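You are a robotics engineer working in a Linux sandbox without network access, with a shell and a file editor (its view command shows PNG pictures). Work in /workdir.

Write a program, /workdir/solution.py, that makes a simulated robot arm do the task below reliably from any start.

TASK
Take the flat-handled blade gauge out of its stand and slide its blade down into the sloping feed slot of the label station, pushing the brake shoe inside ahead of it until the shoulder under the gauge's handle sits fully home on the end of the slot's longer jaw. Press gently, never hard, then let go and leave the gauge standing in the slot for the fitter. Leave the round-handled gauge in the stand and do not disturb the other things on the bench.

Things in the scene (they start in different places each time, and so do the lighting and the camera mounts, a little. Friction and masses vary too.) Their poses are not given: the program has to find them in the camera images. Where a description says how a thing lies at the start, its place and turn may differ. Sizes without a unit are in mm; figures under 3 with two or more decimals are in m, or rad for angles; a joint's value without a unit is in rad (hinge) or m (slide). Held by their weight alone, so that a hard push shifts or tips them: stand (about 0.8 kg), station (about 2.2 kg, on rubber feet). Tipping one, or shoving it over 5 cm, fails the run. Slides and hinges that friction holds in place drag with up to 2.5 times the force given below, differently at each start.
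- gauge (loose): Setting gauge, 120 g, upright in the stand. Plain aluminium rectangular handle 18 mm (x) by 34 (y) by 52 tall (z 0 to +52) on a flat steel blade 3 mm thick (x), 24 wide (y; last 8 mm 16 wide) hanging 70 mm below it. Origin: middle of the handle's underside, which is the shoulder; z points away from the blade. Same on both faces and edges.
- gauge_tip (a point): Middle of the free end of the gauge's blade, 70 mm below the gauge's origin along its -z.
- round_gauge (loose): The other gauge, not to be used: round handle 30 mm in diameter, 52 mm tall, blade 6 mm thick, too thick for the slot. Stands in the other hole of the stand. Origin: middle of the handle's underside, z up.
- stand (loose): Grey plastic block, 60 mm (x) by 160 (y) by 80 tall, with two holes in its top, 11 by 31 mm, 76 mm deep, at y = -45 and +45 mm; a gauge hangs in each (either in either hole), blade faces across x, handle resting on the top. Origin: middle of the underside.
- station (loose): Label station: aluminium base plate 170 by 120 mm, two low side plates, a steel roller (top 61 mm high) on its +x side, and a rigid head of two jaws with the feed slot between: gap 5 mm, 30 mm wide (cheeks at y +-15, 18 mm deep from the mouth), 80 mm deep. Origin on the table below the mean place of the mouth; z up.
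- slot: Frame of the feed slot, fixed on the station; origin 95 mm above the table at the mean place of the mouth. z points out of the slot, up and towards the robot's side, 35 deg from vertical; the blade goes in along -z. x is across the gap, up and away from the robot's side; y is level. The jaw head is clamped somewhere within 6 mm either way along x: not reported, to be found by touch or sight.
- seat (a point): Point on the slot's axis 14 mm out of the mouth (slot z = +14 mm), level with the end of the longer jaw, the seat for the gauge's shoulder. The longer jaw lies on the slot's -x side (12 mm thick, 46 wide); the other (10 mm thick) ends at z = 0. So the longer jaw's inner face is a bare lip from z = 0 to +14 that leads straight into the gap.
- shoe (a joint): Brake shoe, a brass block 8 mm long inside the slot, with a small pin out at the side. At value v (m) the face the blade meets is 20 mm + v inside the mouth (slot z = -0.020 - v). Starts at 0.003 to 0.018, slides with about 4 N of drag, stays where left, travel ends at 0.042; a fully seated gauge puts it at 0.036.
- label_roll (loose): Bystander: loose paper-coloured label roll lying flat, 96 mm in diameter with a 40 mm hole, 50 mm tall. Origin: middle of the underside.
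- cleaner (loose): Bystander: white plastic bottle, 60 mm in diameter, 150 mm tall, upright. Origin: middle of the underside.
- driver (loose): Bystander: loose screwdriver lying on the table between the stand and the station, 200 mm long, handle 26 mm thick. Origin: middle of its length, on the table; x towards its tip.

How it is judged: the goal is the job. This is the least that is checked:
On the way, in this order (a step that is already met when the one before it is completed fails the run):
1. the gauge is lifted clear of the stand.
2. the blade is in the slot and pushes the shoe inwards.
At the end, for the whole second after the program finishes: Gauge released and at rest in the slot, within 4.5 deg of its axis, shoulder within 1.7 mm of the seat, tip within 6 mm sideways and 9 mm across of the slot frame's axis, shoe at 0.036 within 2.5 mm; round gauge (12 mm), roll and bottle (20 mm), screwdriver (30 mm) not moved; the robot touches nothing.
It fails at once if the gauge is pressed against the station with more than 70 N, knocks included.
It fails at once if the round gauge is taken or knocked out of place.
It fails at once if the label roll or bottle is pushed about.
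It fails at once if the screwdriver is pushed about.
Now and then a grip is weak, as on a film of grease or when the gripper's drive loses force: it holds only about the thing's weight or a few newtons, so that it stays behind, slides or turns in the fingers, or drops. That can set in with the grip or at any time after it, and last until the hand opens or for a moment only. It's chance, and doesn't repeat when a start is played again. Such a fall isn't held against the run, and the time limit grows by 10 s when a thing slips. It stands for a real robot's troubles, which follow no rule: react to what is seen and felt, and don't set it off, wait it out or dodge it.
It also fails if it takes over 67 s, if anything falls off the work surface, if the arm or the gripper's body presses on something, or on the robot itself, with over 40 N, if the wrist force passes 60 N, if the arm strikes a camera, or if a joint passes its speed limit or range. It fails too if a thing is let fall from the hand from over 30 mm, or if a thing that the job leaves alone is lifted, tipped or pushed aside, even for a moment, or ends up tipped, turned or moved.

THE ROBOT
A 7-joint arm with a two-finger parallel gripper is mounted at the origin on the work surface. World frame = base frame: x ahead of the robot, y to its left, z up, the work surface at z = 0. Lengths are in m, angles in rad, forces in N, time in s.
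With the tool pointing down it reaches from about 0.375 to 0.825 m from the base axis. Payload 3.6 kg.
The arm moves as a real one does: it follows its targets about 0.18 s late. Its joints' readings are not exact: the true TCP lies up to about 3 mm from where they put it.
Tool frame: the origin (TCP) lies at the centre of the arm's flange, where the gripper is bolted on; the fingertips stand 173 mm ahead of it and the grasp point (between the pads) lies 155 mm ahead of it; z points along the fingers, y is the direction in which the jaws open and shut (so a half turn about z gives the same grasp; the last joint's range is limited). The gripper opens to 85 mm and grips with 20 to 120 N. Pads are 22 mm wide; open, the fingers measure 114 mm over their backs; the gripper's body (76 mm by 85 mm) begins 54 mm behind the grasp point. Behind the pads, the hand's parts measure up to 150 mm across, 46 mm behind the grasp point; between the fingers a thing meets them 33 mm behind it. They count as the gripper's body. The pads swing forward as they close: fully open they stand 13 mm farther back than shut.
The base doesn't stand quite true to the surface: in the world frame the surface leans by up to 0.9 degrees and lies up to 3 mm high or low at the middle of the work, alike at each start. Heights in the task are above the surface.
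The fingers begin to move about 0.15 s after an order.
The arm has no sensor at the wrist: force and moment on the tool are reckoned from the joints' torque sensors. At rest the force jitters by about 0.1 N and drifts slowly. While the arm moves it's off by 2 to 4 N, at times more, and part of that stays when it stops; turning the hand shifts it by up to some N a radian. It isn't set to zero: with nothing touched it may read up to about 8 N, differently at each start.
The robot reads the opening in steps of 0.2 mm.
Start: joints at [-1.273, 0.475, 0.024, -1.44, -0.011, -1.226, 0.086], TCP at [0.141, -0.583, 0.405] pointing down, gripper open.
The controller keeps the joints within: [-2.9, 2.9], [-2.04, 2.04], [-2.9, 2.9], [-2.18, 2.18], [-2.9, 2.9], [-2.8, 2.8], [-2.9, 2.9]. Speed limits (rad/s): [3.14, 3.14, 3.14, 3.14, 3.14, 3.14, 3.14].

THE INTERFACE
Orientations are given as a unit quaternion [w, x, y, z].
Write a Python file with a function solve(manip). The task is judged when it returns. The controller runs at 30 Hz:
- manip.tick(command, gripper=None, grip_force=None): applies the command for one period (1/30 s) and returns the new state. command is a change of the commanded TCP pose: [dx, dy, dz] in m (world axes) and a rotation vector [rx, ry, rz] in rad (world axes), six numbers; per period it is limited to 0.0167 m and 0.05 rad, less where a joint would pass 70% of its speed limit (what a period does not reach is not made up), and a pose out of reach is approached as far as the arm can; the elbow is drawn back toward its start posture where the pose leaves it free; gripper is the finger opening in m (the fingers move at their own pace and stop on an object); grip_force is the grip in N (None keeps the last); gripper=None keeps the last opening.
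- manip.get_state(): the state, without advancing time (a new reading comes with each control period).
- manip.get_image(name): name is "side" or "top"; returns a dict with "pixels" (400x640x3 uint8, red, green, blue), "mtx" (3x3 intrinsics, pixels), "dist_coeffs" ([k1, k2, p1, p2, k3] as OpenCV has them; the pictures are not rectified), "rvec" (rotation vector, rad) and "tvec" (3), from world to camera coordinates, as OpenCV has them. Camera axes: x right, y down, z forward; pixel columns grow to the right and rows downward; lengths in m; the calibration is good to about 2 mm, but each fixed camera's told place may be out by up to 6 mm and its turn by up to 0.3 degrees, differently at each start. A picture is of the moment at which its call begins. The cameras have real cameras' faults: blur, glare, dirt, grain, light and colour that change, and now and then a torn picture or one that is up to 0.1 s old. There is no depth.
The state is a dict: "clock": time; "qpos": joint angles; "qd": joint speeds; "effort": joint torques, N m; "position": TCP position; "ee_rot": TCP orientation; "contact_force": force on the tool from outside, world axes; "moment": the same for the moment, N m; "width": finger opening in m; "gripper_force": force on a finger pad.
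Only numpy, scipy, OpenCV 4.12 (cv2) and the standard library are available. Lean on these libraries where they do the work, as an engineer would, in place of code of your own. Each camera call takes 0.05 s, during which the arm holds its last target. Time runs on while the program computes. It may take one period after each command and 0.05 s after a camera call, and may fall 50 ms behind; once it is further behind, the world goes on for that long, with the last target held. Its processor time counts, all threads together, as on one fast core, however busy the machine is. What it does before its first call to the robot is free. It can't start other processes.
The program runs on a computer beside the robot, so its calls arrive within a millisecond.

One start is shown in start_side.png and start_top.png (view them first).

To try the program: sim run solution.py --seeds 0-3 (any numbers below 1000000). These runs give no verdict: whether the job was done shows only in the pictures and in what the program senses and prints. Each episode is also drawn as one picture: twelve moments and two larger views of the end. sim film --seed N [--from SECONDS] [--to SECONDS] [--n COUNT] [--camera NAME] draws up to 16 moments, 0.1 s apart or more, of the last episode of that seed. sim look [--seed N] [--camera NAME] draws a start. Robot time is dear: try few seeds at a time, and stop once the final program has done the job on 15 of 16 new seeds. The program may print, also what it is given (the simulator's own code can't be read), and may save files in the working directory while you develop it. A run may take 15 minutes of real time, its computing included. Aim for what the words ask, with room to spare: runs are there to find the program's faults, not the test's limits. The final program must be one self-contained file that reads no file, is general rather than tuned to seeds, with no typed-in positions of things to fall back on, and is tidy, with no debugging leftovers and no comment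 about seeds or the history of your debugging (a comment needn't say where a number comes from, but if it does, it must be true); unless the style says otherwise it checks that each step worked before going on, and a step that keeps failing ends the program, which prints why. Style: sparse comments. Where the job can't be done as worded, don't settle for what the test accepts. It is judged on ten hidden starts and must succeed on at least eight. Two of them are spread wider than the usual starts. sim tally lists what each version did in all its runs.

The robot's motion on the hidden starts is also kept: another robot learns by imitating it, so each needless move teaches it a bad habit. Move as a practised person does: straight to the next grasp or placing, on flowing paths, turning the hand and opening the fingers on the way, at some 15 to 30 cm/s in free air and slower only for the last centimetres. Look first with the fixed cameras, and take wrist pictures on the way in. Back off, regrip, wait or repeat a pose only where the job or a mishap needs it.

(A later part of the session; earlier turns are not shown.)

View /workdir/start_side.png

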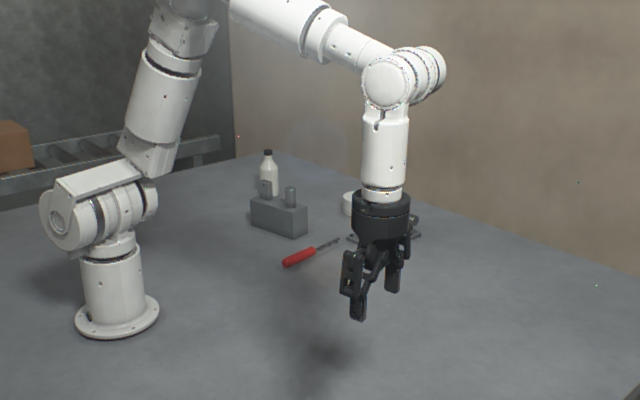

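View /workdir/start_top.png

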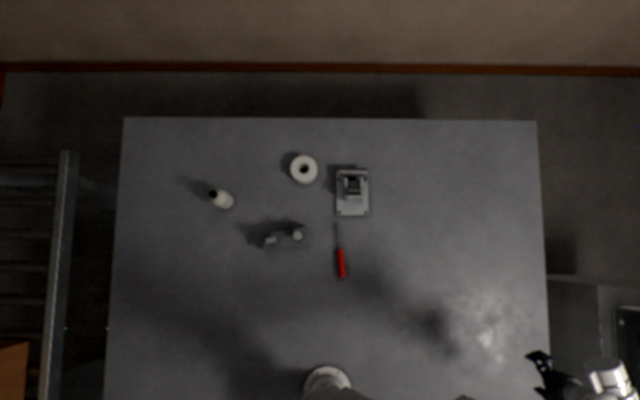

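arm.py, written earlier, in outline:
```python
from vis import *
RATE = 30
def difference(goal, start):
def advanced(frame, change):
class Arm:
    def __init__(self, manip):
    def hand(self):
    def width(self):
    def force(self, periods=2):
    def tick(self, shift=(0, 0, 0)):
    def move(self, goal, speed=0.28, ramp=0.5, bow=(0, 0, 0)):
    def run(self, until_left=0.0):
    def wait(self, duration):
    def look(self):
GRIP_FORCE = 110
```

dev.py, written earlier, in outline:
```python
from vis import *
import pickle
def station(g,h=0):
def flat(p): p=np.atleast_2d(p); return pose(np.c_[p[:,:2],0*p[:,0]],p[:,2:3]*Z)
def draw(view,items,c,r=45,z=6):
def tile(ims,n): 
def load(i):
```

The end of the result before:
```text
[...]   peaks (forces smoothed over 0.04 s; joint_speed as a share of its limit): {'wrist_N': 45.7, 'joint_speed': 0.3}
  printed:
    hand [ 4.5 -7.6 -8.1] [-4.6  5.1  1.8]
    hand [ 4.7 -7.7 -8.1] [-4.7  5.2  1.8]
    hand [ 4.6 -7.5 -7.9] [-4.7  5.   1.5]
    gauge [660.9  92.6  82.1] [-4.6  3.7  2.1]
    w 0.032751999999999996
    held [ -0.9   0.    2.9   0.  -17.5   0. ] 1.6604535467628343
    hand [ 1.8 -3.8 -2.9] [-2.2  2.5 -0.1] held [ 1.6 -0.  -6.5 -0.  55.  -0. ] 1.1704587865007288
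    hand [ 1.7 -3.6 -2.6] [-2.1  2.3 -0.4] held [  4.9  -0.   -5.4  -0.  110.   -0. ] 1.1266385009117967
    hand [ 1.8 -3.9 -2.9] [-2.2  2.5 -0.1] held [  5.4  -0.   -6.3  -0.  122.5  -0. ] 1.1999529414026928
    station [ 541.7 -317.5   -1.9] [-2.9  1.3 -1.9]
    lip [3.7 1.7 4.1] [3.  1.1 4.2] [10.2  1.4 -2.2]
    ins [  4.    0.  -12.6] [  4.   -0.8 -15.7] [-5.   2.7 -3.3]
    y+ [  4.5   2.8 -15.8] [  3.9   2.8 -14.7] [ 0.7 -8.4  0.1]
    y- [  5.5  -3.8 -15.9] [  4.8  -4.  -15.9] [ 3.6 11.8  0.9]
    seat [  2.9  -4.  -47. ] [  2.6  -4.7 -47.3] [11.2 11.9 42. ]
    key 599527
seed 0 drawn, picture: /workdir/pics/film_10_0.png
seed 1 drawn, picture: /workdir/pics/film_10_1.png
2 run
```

```bash
cd /workdir; cat > lg.py <<'E'
from arm import *
import pickle,sys
np.set_printoptions(precision=1,suppress=True,linewidth=200)
def tcp(s): return pose(s['position'],Rotation.from_quat(s['ee_rot'],scalar_first=True).as_rotvec())
if __name__=='__main__':
  o=pickle.load(open(f'd/r_{sys.argv[1]}.pkl','rb')); slot=o['notes']['slot']; R=slot[:3,:3]; held=inverse(o['notes']['G'])
  T=tcp(o['im'][0][2])
  for k,(tag,c,s) in enumerate(o['log']):
    T=advanced(T,c)
    if tag in sys.argv[2].split(',') and k%int(sys.argv[3])==0:
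        f=lambda T:(inverse(slot)@T@inverse(FLANGE)@held@pose(-.07*Z))[:3,3]*1e3
        print(tag,f"{s['clock']:.2f}",f(T),f(tcp(s)),s['contact_force']@R,(s['moment']@R*10),round(s['width']*1e3,1),round(s['gripper_force']))
E
python lg.py 603697 close,lip,back,ins,y+,seat,open 2; python lg.py 599527 lip,seat 2
cat > t8.py <<'E'
from dev import *
from lg import tcp
import sys
ims=[]
for key in sys.argv[1:]:
  o=pickle.load(open(f'd/r_{key}.pkl','rb')); held=inverse(o['notes']['G']); S=[x for x in o['im'] if x[0]=='side']
  for n,tag,s,sh in [S[1],S[3],S[5],S[-1]]:
    L=SideLook(sh,tcp(s)@inverse(FLANGE),s['width']); T=L.hand@held
    ims.append(draw(L.view,[(Outline(L.view,GAUGE,T,L.screens,spacing=.006),T)] if tag in('carry','hover') else [],T[:3,3]-(.05*Z if tag=='open' else 0),r=39,z=6))
cv2.imwrite('d/a.png',tile(ims,4))
E
python t8.py 603697 599527
```

View /workdir/d/a.png

View /workdir/pics/film_10_1.png

```text
close 4.59 [  40.3 -217.2 -131.4] [  44.9 -215.  -125.7] [-3.6 -2.8  1.4] [-1.2  3.2  3.9] 58.0 0
close 4.66 [  40.2 -217.2 -131.4] [  43.  -216.2 -128.4] [-4.4 -3.   1.2] [-1.4  3.2  4.1] 58.0 0
close 4.72 [  40.2 -217.2 -131.4] [  42.1 -217.2 -129.9] [-3.5 -2.   1.8] [-0.3  3.6  2.6] 52.2 0
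close 4.79 [  40.2 -217.2 -131.4] [  41.7 -217.9 -130.7] [-4.1 -2.7  1. ] [-0.9  2.8  3.5] 42.4 0
close 4.86 [  40.2 -217.2 -131.4] [  41.3 -218.6 -130.7] [ 0.1 -3.4  6.8] [-2.7  6.1  4.7] 32.9 81
close 4.92 [  40.2 -217.2 -131.4] [  41.3 -218.7 -130.6] [ 1.8 -1.9  5.6] [-1.6  3.8  3.7] 32.8 109
close 4.99 [  40.2 -217.2 -131.4] [  41.  -218.8 -130.4] [ 1.1 -3.1  5.9] [-2.8  4.8  5.5] 32.8 109
close 5.06 [  40.2 -217.2 -131.4] [  40.7 -218.9 -130.2] [ 4.  -2.4  7.7] [-2.6  4.9  5. ] 32.8 109
close 5.12 [  40.2 -217.2 -131.4] [  40.6 -219.  -130.1] [ 3.5 -2.7  8.1] [-2.8  5.7  5.4] 32.8 109
close 5.19 [  40.2 -217.2 -131.4] [  40.6 -219.  -130.1] [ 3.6 -2.8  8. ] [-2.9  6.   5.7] 32.8 109
close 5.26 [  40.2 -217.2 -131.4] [  40.6 -219.  -130.1] [ 3.6 -2.8  8. ] [-2.9  5.8  5.7] 32.8 109
close 5.33 [  40.2 -217.2 -131.4] [  40.6 -219.  -130.1] [ 3.7 -2.7  7.9] [-3.   5.9  5.6] 32.8 109
lip 9.06 [10.6  0.   7. ] [11.2 -1.7  7. ] [-5.8 -2.  -0.9] [-3.2  9.7  3.4] 32.6 109
lip 9.12 [9.8 0.  7. ] [11.  -1.7  7. ] [-5.4 -2.  -0.8] [-3.3  9.2  3.3] 32.6 109
lip 9.19 [ 9. -0.  7.] [10.8 -1.4  7.1] [-4.5 -2.5 -0.7] [-3.5  7.8  2.9] 32.6 109
lip 9.26 [ 8.2 -0.   7. ] [10.7 -0.8  7.2] [-4.5 -1.9  0.1] [-2.2  8.2  2.7] 32.6 109
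lip 9.32 [ 7.4 -0.   7. ] [10.3 -0.4  7.3] [-4.1 -0.8 -0.5] [-1.1  7.4  2. ] 32.6 109
lip 9.39 [ 6.6 -0.   7. ] [ 9.4 -0.4  7.3] [-4.8 -0.1 -2. ] [-0.7  7.3  1.9] 32.6 109
lip 9.46 [ 5.8 -0.   7. ] [ 8.4 -0.5  7.3] [-4.8 -1.5 -1.8] [-2.8  7.8  2.7] 32.6 109
lip 9.53 [ 5. -0.  7.] [ 7.5 -0.5  7.3] [-4.2 -1.2 -3.3] [-3.   6.   2.3] 32.6 109
lip 9.59 [ 4.2 -0.   7. ] [ 6.7 -0.6  7.3] [-4.8 -1.3 -1.7] [-2.4  7.7  2.5] 32.6 109
lip 9.66 [ 3.4 -0.   7. ] [ 5.8 -0.6  7.3] [-4.5 -2.8 -1.8] [-4.6  7.2  3.2] 32.6 109
lip 9.72 [ 2.6 -0.   7. ] [ 5.  -0.6  7.3] [-3.9 -2.8 -2.6] [-5.2  5.5  2.9] 32.6 109
lip 9.79 [ 1.8 -0.   7. ] [ 4.2 -0.6  7.3] [-4.4 -2.6 -2.1] [-4.7  6.7  3.1] 32.6 109
lip 9.86 [ 1. -0.  7.] [ 3.4 -0.6  7.3] [-3.6 -1.5 -1.3] [-2.4  5.5  1.9] 32.6 109
lip 9.93 [ 0.2 -0.   7. ] [ 2.5 -0.7  7.3] [-2.2 -2.2 -0.4] [-3.2  4.7  1.9] 32.6 109
lip 9.99 [-0.6 -0.   7. ] [ 1.7 -0.7  7.3] [-3.6 -3.3 -0.8] [-5.3  6.3  3.1] 32.6 109
lip 10.06 [-1.4 -0.   7. ] [ 1.1 -0.6  7.2] [-3.3 -1.4 -0.8] [-2.7  5.1  2.5] 32.6 109
lip 10.12 [-2.2 -0.   7. ] [ 1.  -0.6  7.1] [-2.1 -0.2 -0.6] [-0.4  2.2  1.3] 32.6 109
lip 10.19 [-3. -0.  7.] [ 1.  -0.2  6.7] [-1.9 -0.9 -1.2] [-2.1  2.2  1.8] 32.6 109
lip 10.26 [-3.8 -0.   7. ] [ 0.9 -0.7  6.4] [-1.4 -1.3 -1.6] [-2.2 -0.3  2.1] 32.6 109
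lip 10.32 [-4.6 -0.   7. ] [ 0.8 -1.7  6.1] [-0.3 -0.2 -0.8] [-0.2 -2.1  1.3] 32.6 109
lip 10.39 [-5.4 -0.   7. ] [ 0.7 -3.   5.7] [-1.  -0.3 -2.1] [ 0.5 -3.   1.8] 32.6 109
lip 10.46 [-6.2 -0.   7. ] [ 0.5 -2.9  5.8] [ 0.9  0.1 -3.1] [-1.2 -8.3  2. ] 32.6 109
lip 10.53 [-6.2 -0.   7. ] [ 0.4 -3.   5.8] [ 1.4  1.2 -2.8] [ 2.3 -9.1  1.1] 32.6 109
lip 10.59 [-6.2 -0.   7. ] [ 0.3 -3.   5.8] [ 2.7  1.5 -2.8] [  2.6 -11.7   0.9] 32.6 109
lip 10.66 [-6.2 -0.   7. ] [ 0.3 -3.   5.8] [ 3.6  0.9 -3.2] [  1.9 -13.2   0.6] 32.6 109
lip 10.72 [-6.2 -0.   7. ] [ 0.3 -3.1  5.9] [ 3.3  1.  -2.4] [  2.6 -12.9   0.5] 32.6 109
lip 10.79 [-6.2 -0.   7. ] [ 0.3 -3.1  5.9] [ 3.7  0.9 -1.1] [  2.1 -12.8   0.8] 32.6 109
lip 10.86 [-6.2 -0.   7. ] [ 0.2 -3.2  5.9] [ 4.2  1.3 -0.4] [  3.1 -13.1   0.5] 32.6 109
back 10.93 [-5.9 -0.1  7. ] [ 0.2 -3.2  5.9] [ 3.9  1.4 -0.6] [  3.1 -13.4   0.6] 32.6 109
back 10.99 [-4.7 -0.6  6.8] [ 0.2 -3.2  5.9] [ 4.   1.9 -1.1] [  3.7 -14.2   0.2] 32.6 109
back 11.06 [-2.7 -1.4  6.5] [ 0.2 -3.5  5.7] [ 3.9  1.  -1. ] [  2.8 -12.9   0.6] 32.6 109
back 11.12 [-0.7 -2.2  6.2] [ 0.4 -4.1  5.5] [ 1.9 -0.1 -1.3] [ 0.3 -9.3  1.9] 32.6 109
back 11.19 [ 1.  -2.8  6. ] [ 0.4 -4.4  5.3] [ 1.3 -0.2 -1.3] [-0.3 -8.2  2.3] 32.6 109
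back 11.26 [ 1.7 -3.1  5.9] [ 0.4 -4.5  5.2] [ 0.4 -1.  -1.9] [-1.2 -6.6  2.8] 32.6 109
back 11.32 [ 1.7 -3.2  5.9] [ 0.6 -4.6  5.2] [-1.8 -0.6 -2.3] [-1.3 -2.3  3. ] 32.6 109
back 11.39 [ 1.7 -3.2  5.9] [ 0.8 -5.4  5.2] [-2.1 -0.2 -1.7] [0.4 0.  2.2] 32.6 109
back 11.46 [ 1.7 -3.2  5.9] [ 0.8 -5.5  5.3] [-2.  -0.6 -3. ] [-1.4 -0.8  2.6] 32.6 109
back 11.53 [ 1.7 -3.2  5.9] [ 0.8 -5.4  5.4] [-2.5 -0.7 -2.5] [-1.5  0.1  2.7] 32.6 109
back 11.59 [ 1.7 -3.2  5.9] [ 0.8 -5.1  5.6] [-1.9 -0.3 -2.2] [-1.4 -0.6  2.5] 32.6 109
ins 11.66 [ 1.7 -3.2  4.5] [ 0.8 -4.7  5.8] [-2.  -0.8 -1.8] [-1.8  0.2  2.5] 32.6 109
ins 11.72 [ 1.7 -3.2  3.2] [ 0.9 -4.4  5.7] [-1.5 -0.4 -1.9] [-1.3 -0.5  1.9] 32.6 109
ins 11.79 [ 1.7 -3.2  1.9] [ 0.8 -4.4  5.2] [-1.3  0.  -2.5] [-0.6 -1.2  1.5] 32.6 109
ins 11.86 [ 1.7 -3.2  0.5] [ 0.9 -4.2  4.2] [-1.6 -0.4 -2.6] [-1.8 -0.8  2. ] 32.6 109
ins 11.93 [ 1.7 -3.2 -0.8] [ 0.9 -3.8  3.1] [-0.4  0.3 -2.4] [-0.2 -2.8  0.7] 32.6 109
ins 11.99 [ 1.7 -3.2 -2.1] [ 0.9 -3.3  2. ] [-1.1 -0.5 -2.8] [-2.1 -1.7  1.8] 32.6 109
ins 12.06 [ 1.7 -3.2 -3.5] [ 1.  -3.1  0.7] [-2.2 -0.4 -2.7] [-1.7  0.7  2.1] 32.6 109
ins 12.12 [ 1.7 -3.2 -4.8] [ 1.1 -3.2 -0.7] [-1.7 -0.5 -2. ] [-1.   0.7  1.5] 32.6 109
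ins 12.19 [ 1.7 -3.2 -6.1] [ 1.1 -3.4 -2.1] [-3.  -0.3 -2.9] [-1.4  2.3  1.9] 32.6 109
ins 12.26 [ 1.7 -3.2 -7.5] [ 1.2 -3.5 -3.5] [-4.2  0.1 -0.6] [0.4 6.2 2.2] 32.6 109
ins 12.32 [ 1.7 -3.2 -8.8] [ 1.2 -3.6 -4.9] [-4.6  1.   0.1] [2.1 7.2 1.6] 32.6 109
ins 12.39 [  1.7  -3.2 -10.1] [ 1.2 -3.8 -6.3] [-4.3 -0.9  0.2] [-0.9  7.3  2.5] 32.6 109
ins 12.46 [  1.7  -3.2 -11.5] [ 1.3 -3.9 -7.7] [-4.5 -0.4 -1.6] [-0.8  6.3  2.2] 32.6 109
ins 12.53 [  1.7  -3.2 -12.8] [ 1.3 -4.1 -9. ] [-3.1  0.  -2.1] [-0.3  3.9  1.2] 32.6 109
ins 12.59 [  1.7  -3.2 -14.1] [  1.3  -4.4 -10.3] [-3.3  1.  -1.6] [1.3 4.1 0.8] 32.6 109
ins 12.66 [  1.7  -3.2 -14.8] [  1.3  -4.6 -11.6] [-2.9  0.2 -2. ] [-0.5  4.1  1.4] 32.6 109
ins 12.72 [  1.7  -3.2 -14.8] [  1.3  -4.8 -12.8] [-3.5  0.3 -1.8] [0.  4.8 1.4] 32.6 109
ins 12.79 [  1.7  -3.2 -14.8] [  1.3  -4.8 -13.6] [-3.3  1.4 -2.4] [1.6 4.5 0.6] 32.6 109
ins 12.86 [  1.7  -3.2 -14.8] [  1.3  -4.6 -14. ] [-3.1  0.3 -2. ] [0.3 4.3 1. ] 32.6 109
ins 12.93 [  1.7  -3.2 -14.8] [  1.4  -4.5 -14.3] [-3.4 -0.2 -2. ] [-0.7  4.9  1.3] 32.6 109
ins 12.99 [  1.7  -3.2 -14.8] [  1.4  -4.3 -14.4] [-3.2 -0.6 -1.9] [-1.2  5.2  1.5] 32.6 109
y+ 13.06 [  1.7  -2.9 -14.8] [  1.4  -4.  -14.4] [-2.7 -0.3 -2.3] [-0.8  3.8  0.9] 32.6 109
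y+ 13.12 [  1.7  -2.4 -14.8] [  1.4  -3.6 -14.3] [-3.  -0.5 -1.6] [-0.7  4.7  1.2] 32.6 109
y+ 13.19 [  1.7  -1.8 -14.8] [  1.4  -3.  -14.2] [-3.  -0.4 -1.5] [-0.9  4.7  1.4] 32.6 109
y+ 13.26 [  1.7  -1.3 -14.8] [  1.4  -2.4 -14.1] [-4.3 -1.9 -2.4] [-3.5  6.4  2.8] 32.6 109
y+ 13.32 [  1.7  -0.8 -14.8] [  1.4  -1.8 -14.1] [-4.8 -3.  -1.1] [-4.6  7.8  3.4] 32.6 109
y+ 13.39 [  1.7  -0.2 -14.8] [  1.5  -1.  -14.1] [-4.8 -2.1 -0.8] [-3.5  8.3  3.2] 32.6 109
y+ 13.46 [  1.7   0.3 -14.8] [  1.5  -0.3 -14.1] [-6.6 -1.4 -0.3] [-2.  11.1  3.5] 32.6 109
y+ 13.53 [  1.7   0.8 -14.8] [  1.4  -0.  -14.1] [-5.9 -1.8  0.5] [-2.9 10.9  3.7] 32.6 109
y+ 13.59 [  1.7   1.4 -14.8] [  1.5  -0.  -14.3] [-5.7 -2.1 -0.7] [-4.1  9.9  3.5] 32.6 109
y+ 13.66 [  1.7   1.9 -14.8] [  1.6  -0.  -14.5] [-5.9 -3.4 -1.3] [-6.6 10.3  4.4] 32.6 109
y+ 13.72 [  1.7   2.4 -14.8] [  1.8  -0.  -14.7] [-5.7 -2.8 -2. ] [-5.8  8.9  3.6] 32.6 109
y+ 13.79 [  1.7   3.  -14.8] [  2.2  -0.  -14.9] [-5.3 -2.1 -1.8] [-4.7  8.5  3.1] 32.6 109
y+ 13.86 [  1.7   3.5 -14.8] [  2.9  -0.1 -15.3] [-4.9 -1.7 -0.7] [-3.2  8.5  2.6] 32.6 109
y+ 13.93 [  1.7   4.  -14.8] [  3.2  -0.1 -15.5] [-6.3 -1.3 -0.2] [-2.1 12.4  2.9] 32.6 109
y+ 13.99 [  1.7   4.6 -14.8] [  3.2  -0.  -15.6] [-6.7 -1.8  0.8] [-3.7 13.1  3.6] 32.6 109
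y+ 14.06 [  1.7   5.1 -14.8] [  3.2   0.  -15.7] [-6.9 -2.6 -0.4] [-6.3 12.3  4.3] 32.6 109
y+ 14.12 [  1.7   5.6 -14.8] [  3.    0.2 -15.6] [-5.7 -4.8 -0.9] [-11.4   9.2   5.7] 32.6 109
y+ 14.19 [  1.7   6.2 -14.8] [  3.1   0.2 -15.6] [-5.7 -5.9 -0.5] [-13.3  10.3   6.1] 32.6 109
y+ 14.26 [  1.7   6.2 -14.8] [  3.1   0.2 -15.6] [-6.4 -6.1  0.4] [-14.2  12.    6.5] 32.6 109
y+ 14.32 [  1.7   6.2 -14.8] [  3.1   0.2 -15.6] [-6.5 -6.6  0.5] [-15.5  12.7   6.9] 32.6 109
y+ 14.39 [  1.7   6.2 -14.8] [  3.2   0.2 -15.6] [-6.6 -7.   0.8] [-16.2  12.9   7.2] 32.6 109
y+ 14.46 [  1.7   6.2 -14.8] [  3.2   0.2 -15.6] [-6.4 -7.3  0.6] [-16.5  12.8   7.1] 32.6 109
y+ 14.53 [  1.7   6.2 -14.8] [  3.2   0.2 -15.6] [-6.4 -7.3  1. ] [-16.7  12.6   7.1] 32.6 109
y+ 14.59 [  1.7   6.2 -14.8] [  3.2   0.2 -15.6] [-6.7 -7.3  0.6] [-17.1  12.8   7.4] 32.6 109
seat 17.32 [  3.6  -3.6 -16. ] [  3.6  -6.4 -14. ] [-8.5  1.6 -2.1] [ 4.7 16.4  0. ] 32.6 110
seat 17.39 [  3.6  -3.6 -17.7] [  3.5  -6.4 -14.3] [-7.3 -0.3 -1.6] [ 0.4 15.3  0.8] 32.6 110
seat 17.46 [  3.6  -3.6 -19.3] [  3.4  -6.3 -15.1] [-7.7 -2.4 -1.3] [-3.5 14.5  2.8] 32.6 110
seat 17.52 [  3.6  -3.6 -21. ] [  3.3  -6.1 -16.3] [-8.  -3.1 -2.6] [-5.7 13.4  3.9] 32.6 110
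seat 17.59 [  3.6  -3.6 -22.7] [  3.3  -5.4 -17.7] [-9.4 -1.5 -2.9] [-3.7 16.3  3.6] 32.6 110
seat 17.66 [  3.6  -3.6 -24.3] [  3.3  -5.1 -19.4] [-9.3 -2.6 -2.1] [-5.  16.6  4. ] 32.6 110
seat 17.73 [  3.6  -3.6 -26. ] [  3.4  -5.1 -21.2] [-9.2  0.5 -1.4] [ 0.6 17.2  1.7] 32.6 110
seat 17.79 [  3.6  -3.6 -27.7] [  3.5  -5.1 -22.9] [-8.9  0.6  0.2] [ 1.5 18.4  1.3] 32.6 110
seat 17.86 [  3.6  -3.6 -29.3] [  3.5  -5.3 -24.7] [-9.8  0.7 -1.1] [ 0.8 19.6  1.4] 32.6 110
seat 17.93 [  3.6  -3.6 -31. ] [  3.5  -5.3 -26.4] [-8.2 -0.3 -1.6] [-1.1 16.9  1.2] 32.6 110
seat 17.99 [  3.6  -3.6 -32.7] [  3.6  -5.3 -28.1] [-7.4 -0.1  0.1] [-0.1 17.   0.6] 32.6 110
seat 18.06 [  3.6  -3.6 -34.3] [  3.5  -5.3 -29.7] [-6.8  0.2  6.5] [ 0.3 20.2  0.2] 32.6 110
seat 18.12 [  3.6  -3.6 -36. ] [  3.5  -5.1 -30.9] [-7.5 -0.4  6.6] [-2.4 21.8  1.1] 32.6 111
seat 18.19 [  3.6  -3.6 -37.7] [  3.5  -5.2 -32.5] [-9.3 -2.4  6.4] [-5.7 24.6  3. ] 32.6 111
seat 18.26 [  3.6  -3.6 -39.3] [  3.5  -5.2 -34.1] [-9.3 -3.1  7.1] [-6.5 25.3  3.4] 32.6 111
seat 18.32 [  3.6  -3.6 -41. ] [  3.5  -5.2 -35.8] [-7.8 -4.3  5.7] [-9.  22.   3.4] 32.6 111
seat 18.39 [  3.6  -3.6 -42.7] [  3.5  -5.2 -37.4] [-7.8 -3.5  6.6] [-7.2 22.4  2.9] 32.6 111
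seat 18.46 [  3.6  -3.6 -44.3] [  3.5  -5.2 -39.1] [-6.7 -2.9  7.3] [-6.1 20.8  2. ] 32.6 111
seat 18.52 [  3.6  -3.6 -46. ] [  3.5  -5.2 -40.8] [-6.6 -2.5  8.1] [-5.2 21.3  1.8] 32.6 111
seat 18.59 [  3.6  -3.6 -47.7] [  3.5  -5.2 -42.4] [-7.8 -2.   7.1] [-5.  22.5  1.9] 32.6 111
seat 18.66 [  3.6  -3.6 -49.3] [  3.4  -5.2 -44.1] [-9.8 -1.3  6.5] [-3.9 25.7  2.5] 32.6 111
seat 18.73 [  3.6  -3.6 -51. ] [  3.4  -5.2 -45.8] [-10.8  -2.6   6.9] [-6.2 27.4  3.7] 32.6 111
seat 18.79 [  3.6  -3.6 -52.7] [  3.4  -5.2 -47.4] [-9.5 -1.2  6.5] [-3.7 25.3  2.2] 32.6 111
seat 18.86 [  3.6  -3.6 -54.3] [  3.4  -5.3 -49.1] [-8.2 -2.5  6.4] [-6.3 23.   2.6] 32.6 111
seat 18.93 [  3.6  -3.6 -56. ] [  3.4  -5.3 -50.8] [-6.7 -2.7  5.6] [-6.6 19.9  1.9] 32.6 111
seat 18.99 [  3.6  -3.6 -57.7] [  3.4  -5.2 -52.2] [-6.9 -5.1 20.4] [-9.9 31.1  4.5] 32.6 112
seat 19.06 [  3.6  -3.6 -58.5] [  4.3  -4.6 -53.1] [-3.2 -4.5 20.4] [-9.3 23.7  3.8] 32.6 112
seat 19.12 [  3.6  -3.6 -58.5] [  5.5  -3.8 -54.1] [-1.8 -3.2 26.9] [-6.2 25.1  3.7] 32.6 113
seat 19.19 [  3.6  -3.6 -58.5] [  6.1  -3.4 -54.7] [-3.  -3.4 30.7] [-7.1 29.   4.8] 32.6 113
seat 19.26 [  3.6  -3.6 -58.5] [  6.3  -3.1 -54.9] [-1.7 -3.2 31.7] [-7.2 27.5  4.3] 32.6 114
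seat 19.32 [  3.6  -3.6 -58.5] [  6.4  -3.  -55. ] [-2.3 -3.7 32. ] [-8.3 28.7  5.1] 32.6 114
seat 19.39 [  3.6  -3.6 -58.5] [  6.5  -2.9 -55.1] [-2.5 -4.3 32.2] [-9.4 29.2  5.7] 32.6 114
open 19.46 [  3.6  -3.6 -58.5] [  6.5  -2.8 -55.1] [-2.2 -4.2 32.2] [-9.1 28.8  5.4] 32.6 114
open 19.52 [  3.6  -3.6 -58.5] [  6.5  -2.8 -55.1] [-1.9 -4.3 32.2] [-9.1 28.6  5.3] 32.6 114
open 19.59 [  3.6  -3.6 -58.5] [  6.5  -2.5 -55.4] [-7.1 -2.3 13.3] [-1.5 19.6  2.6] 34.0 10
open 19.66 [  3.6  -3.6 -58.5] [  7.   -2.2 -57.5] [-6.2 -2.4  3.1] [-0.9 11.2  2.8] 43.4 0
open 19.73 [  3.6  -3.6 -58.5] [  6.8  -2.9 -58.1] [-3.9 -0.9  1. ] [-0.5  7.7  1.7] 53.2 0
open 19.79 [  3.6  -3.6 -58.5] [  6.4  -2.9 -58.3] [-4.2 -0.8  0.6] [-0.9  8.   2. ] 57.9 0
open 19.86 [  3.6  -3.6 -58.5] [  6.   -2.6 -58.3] [-4.1 -0.7 -0.1] [-1.   8.   2.1] 58.0 0
open 19.93 [  3.6  -3.6 -58.5] [  5.8  -2.6 -58.3] [-3.8 -0.6 -0. ] [-0.7  7.4  1.9] 58.0 0
open 19.99 [  3.6  -3.6 -58.5] [  5.8  -2.7 -58.4] [-3.8 -0.2  0.4] [-0.1  7.7  1.7] 58.0 0
open 20.06 [  3.6  -3.6 -58.5] [  5.8  -2.8 -58.4] [-4.1  0.3  0.3] [1.  8.2 1.4] 58.0 0
open 20.12 [  3.8  -3.6 -58.1] [  5.5  -3.3 -58.4] [-4.4  0.4  0.7] [1.1 8.3 1.5] 58.0 0
open 20.19 [  4.4  -3.6 -56.6] [  5.1  -3.9 -58.4] [-3.9  0.2 -0.2] [0.4 7.4 1.3] 58.0 0
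open 20.26 [  6.   -3.5 -53.1] [  4.8  -4.5 -58.3] [-4.4 -0.1 -1.4] [-0.8  7.6  2. ] 58.0 0
open 20.32 [  8.6  -3.5 -47.5] [  3.9  -5.5 -57.9] [-3.4 -0.4 -1.2] [-1.   6.3  1.6] 58.0 0
open 20.39 [ 12.1  -3.3 -39.9] [  3.3  -6.7 -55.8] [-2.7 -0.4 -1.4] [-0.8  4.8  1.2] 58.0 0
open 20.46 [ 16.   -3.2 -31.2] [  4.2  -7.5 -51.2] [-5.1 -0.4 -2.9] [-1.2  7.2  1.9] 58.0 0
open 20.52 [ 20.2  -3.  -22.1] [  7.9  -6.6 -44.4] [-2.9 -1.6 -2.7] [-3.3  4.1  1.8] 58.0 0
open 20.59 [ 24.1  -2.9 -13.4] [ 12.3  -5.6 -36.3] [-4.8  0.7 -2.1] [0.5 8.2 1.6] 58.0 0
open 20.66 [27.6 -2.8 -5.9] [ 16.9  -4.9 -27.6] [-3.1  0.4 -1.9] [0.1 4.7 0.9] 58.0 0
open 20.73 [30.2 -2.7 -0.2] [ 21.1  -4.5 -19.1] [-3.1  0.7 -0.3] [0.9 5.5 0.7] 58.0 0
open 20.79 [31.7 -2.6  3.2] [ 24.9  -4.3 -11.4] [-3.4 -0.5 -0.5] [-0.7  6.5  1.5] 58.0 0
open 20.86 [32.4 -2.6  4.8] [28.1 -4.2 -5.1] [-4.  -1.5 -1.1] [-2.7  7.2  2.6] 58.0 0
open 20.93 [32.6 -2.6  5.1] [30.3 -4.2 -0.6] [-7.  -0.4 -2.2] [-1.6 11.1  3.2] 58.0 0
open 20.99 [32.6 -2.6  5.2] [31.5 -4.   2.2] [-3.4 -0.9 -0.2] [-1.5  6.5  1.9] 58.0 0
open 21.06 [32.6 -2.6  5.2] [32.1 -3.9  3.7] [-4.8 -1.2 -0.9] [-2.1  8.6  2.5] 58.0 0
open 21.12 [32.6 -2.6  5.2] [32.4 -3.8  4.5] [-4.5 -0.8 -0.8] [-1.4  7.7  2.1] 58.0 0
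lip 10.41 [10.2 -0.   7. ] [ 9.3 -2.9  8.8] [-0.   1.6  1.2] [0.5 4.1 1.4] 32.8 110
lip 10.47 [ 9.4 -0.   7. ] [ 9.4 -2.9  8.7] [0.5 2.4 2.2] [1.3 5.  2. ] 32.8 110
lip 10.54 [ 8.6 -0.   7. ] [ 9.3 -2.9  8.7] [0.9 3.1 3.9] [2.1 4.6 2.1] 32.8 110
lip 10.61 [ 7.8 -0.   7. ] [ 9.1 -2.9  8.6] [2.6 2.4 4.8] [2.1 3.7 1.5] 32.8 110
lip 10.68 [ 7. -0.  7.] [ 8.4 -2.9  8.6] [1.8 2.  5.9] [1.2 3.7 1.5] 32.8 110
lip 10.74 [ 6.2 -0.   7. ] [ 7.8 -2.9  8.5] [2.9 1.2 6.5] [0.6 3.2 1.3] 32.8 110
lip 10.81 [ 5.4 -0.   7. ] [ 7.2 -2.8  8.5] [2.9 1.  6.5] [0.6 3.1 1.3] 32.8 110
lip 10.88 [ 4.6 -0.   7. ] [ 6.6 -2.8  8.3] [4.  1.6 4.9] [0.4 2.2 2.2] 32.8 110
lip 10.94 [ 3.8 -0.   7. ] [ 6.5 -0.1  6.5] [-2.4  2.5 -2.6] [2.  5.6 0.7] 32.8 109
lip 11.01 [ 3. -0.  7.] [6.7 1.5 5.4] [-1.8  1.8 -1.8] [0.8 8.2 1.4] 32.8 109
lip 11.07 [ 2.2 -0.   7. ] [6.3 1.6 5.2] [ 0.3  2.8 -2.3] [2.2 3.1 2. ] 32.8 109
lip 11.14 [ 1.4 -0.   7. ] [5.9 1.  5.3] [-0.1  2.  -2.9] [1.8 2.7 1.3] 32.8 109
lip 11.21 [ 0.6 -0.   7. ] [4.7 0.7 5.6] [-0.2  1.1 -1.3] [0.8 1.9 0.7] 32.8 109
lip 11.28 [-0.2 -0.   7. ] [4.  0.3 5.7] [ 0.9  1.1 -1.3] [ 1.5 -2.8 -0.1] 32.8 109
lip 11.34 [-1. -0.  7.] [ 4.1 -0.1  5.3] [ 1.7  1.8 -1.1] [ 1.4 -2.4  1.2] 32.8 109
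lip 11.41 [-1.8 -0.   7. ] [4.1 0.2 4.8] [ 2.4  1.  -0.9] [ 0.1 -3.3  1.3] 32.8 109
lip 11.47 [-2.6 -0.   7. ] [4.  1.5 4.2] [ 3.5  0.  -1.8] [-0.2 -4.   0.2] 32.8 109
lip 11.54 [-3. -0.  7.] [3.5 1.5 4.2] [ 6.7  2.3 -2.2] [  3.5 -14.   -0.4] 32.8 109
lip 11.61 [-3. -0.  7.] [3.2 1.4 4.2] [ 9.   3.5 -2. ] [  5.7 -19.6  -0.8] 32.8 109
lip 11.68 [-3. -0.  7.] [3.1 1.2 4.2] [ 9.4  2.7 -2. ] [  5.6 -20.7  -1.4] 32.8 109
lip 11.74 [-3. -0.  7.] [3.  1.1 4.2] [ 9.8  3.  -2.2] [  5.8 -21.6  -1.4] 32.8 109
lip 11.81 [-3. -0.  7.] [3.  1.1 4.2] [ 9.3  3.1 -2.1] [  6.1 -22.   -1.7] 32.8 109
lip 11.88 [-3. -0.  7.] [3.  1.1 4.2] [ 9.6  2.8 -2.4] [  6.2 -22.5  -1.9] 32.8 109
seat 18.21 [  4.8  -1.  -16.8] [  4.7  -3.4 -16.2] [-0.1  0.8 -0. ] [0.4 0.9 0.5] 32.8 110
seat 18.27 [  4.8  -1.  -18.4] [  4.3  -3.5 -15.8] [ 0.5  1.6 -0.6] [2.2 0.9 0.5] 32.8 110
seat 18.34 [  4.8  -1.  -20.1] [  4.1  -3.6 -15.9] [0.4 2.  0.3] [ 3.5  0.6 -0.4] 32.8 110
seat 18.41 [  4.8  -1.  -21.8] [  4.5  -3.6 -16.3] [-0.4  2.4 -0. ] [ 4.   1.7 -0.3] 32.8 110
seat 18.48 [  4.8  -1.  -23.4] [  5.6  -3.6 -16.9] [-1.5  2.6 -0.2] [ 4.   2.4 -0.4] 32.8 110
seat 18.54 [  4.8  -1.  -25.1] [  5.8  -3.6 -17.9] [-2.2  3.4 -0.2] [ 4.4  6.5 -0.1] 32.8 110
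seat 18.61 [  4.8  -1.  -26.8] [  5.5  -3.7 -19.5] [-0.1  4.5 -1. ] [ 7.2  2.4 -0.2] 32.8 110
seat 18.68 [  4.8  -1.  -28.4] [  5.6  -3.6 -21.8] [ 1.1  1.6 -0.2] [2.1 3.4 0.4] 32.8 110
seat 18.74 [  4.8  -1.  -30.1] [  4.8  -3.8 -22.9] [1.8 3.9 5.7] [ 9.   3.7 -2.3] 32.8 111
seat 18.81 [  4.8  -1.  -31.8] [  4.2  -3.8 -24.5] [1.  4.5 5.9] [ 7.7  6.4 -0.7] 32.8 111
seat 18.88 [  4.8  -1.  -33.4] [  4.1  -3.8 -26.3] [0.8 3.2 6.8] [ 6.5  5.1 -1.1] 32.8 111
seat 18.94 [  4.8  -1.  -35.1] [  4.   -3.8 -28. ] [0.8 2.  7. ] [ 5.5  4.6 -1.8] 32.8 111
seat 19.01 [  4.8  -1.  -36.8] [  3.9  -3.9 -29.7] [0.8 2.3 7. ] [ 5.3  4.2 -1.5] 32.8 111
seat 19.07 [  4.8  -1.  -38.4] [  3.8  -3.9 -31.3] [0.5 2.3 6.6] [ 5.3  4.7 -1.4] 32.8 111
seat 19.14 [  4.8  -1.  -40.1] [  3.6  -3.9 -32.9] [1.4 3.3 7.5] [ 5.5  3.1 -0.6] 32.8 111
seat 19.21 [  4.8  -1.  -41.8] [  3.5  -3.9 -34.6] [1.7 3.8 7.3] [ 5.7  2.2 -0.3] 32.8 111
seat 19.27 [  4.8  -1.  -43.4] [  3.5  -4.  -36.2] [2.7 2.6 5.5] [ 5.4  2.4 -0.8] 32.8 111
seat 19.34 [  4.8  -1.  -45.1] [  3.4  -3.9 -37.9] [3.2 3.5 5.3] [5.1 2.1 0.4] 32.8 111
seat 19.41 [  4.8  -1.  -46.8] [  3.4  -3.9 -39.6] [2.5 1.8 5.4] [ 3.8  2.1 -0.5] 32.8 111
seat 19.48 [  4.8  -1.  -48.4] [  3.3  -3.9 -41.3] [2.5 1.4 6.5] [ 2.8  0.9 -0.7] 32.8 111
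seat 19.54 [  4.8  -1.  -50.1] [  3.2  -3.9 -43. ] [1.8 2.  6.7] [ 3.   0.9 -0. ] 32.8 111
seat 19.61 [  4.8  -1.  -51.8] [  3.2  -3.9 -44.7] [3.  2.7 7.3] [ 2.6 -0.6  0.7] 32.8 111
seat 19.68 [  4.8  -1.  -53.4] [  3.1  -3.8 -46.3] [2.7 2.8 9.2] [ 2.  -2.   0.7] 32.8 111
seat 19.74 [  4.8  -1.  -55.1] [  2.9  -4.  -47. ] [ 6.   6.7 21.2] [13.5  0.9 -3.9] 32.8 113
seat 19.81 [  4.8  -1.  -55.1] [  2.7  -4.5 -47.1] [ 9.4 10.4 30.5] [22.3  1.7 -7.4] 32.8 114
seat 19.88 [  4.8  -1.  -55.1] [  2.6  -4.6 -47.2] [11.2 13.  35.6] [ 28.3   3.2 -10. ] 32.8 115
seat 19.94 [  4.8  -1.  -55.1] [  2.6  -4.6 -47.2] [11.1 13.7 39.6] [ 29.4   5.9 -10.2] 32.8 115
seat 20.01 [  4.8  -1.  -55.1] [  2.6  -4.7 -47.3] [11.1 14.3 40.7] [ 30.4   6.9 -10.6] 32.8 115
seat 20.07 [  4.8  -1.  -55.1] [  2.6  -4.7 -47.3] [10.8 14.2 41.3] [ 30.7   7.2 -10.9] 32.8 115
seat 20.14 [  4.8  -1.  -55.1] [  2.6  -4.7 -47.3] [10.9 14.5 41.6] [ 31.    7.2 -10.8] 32.8 115
```

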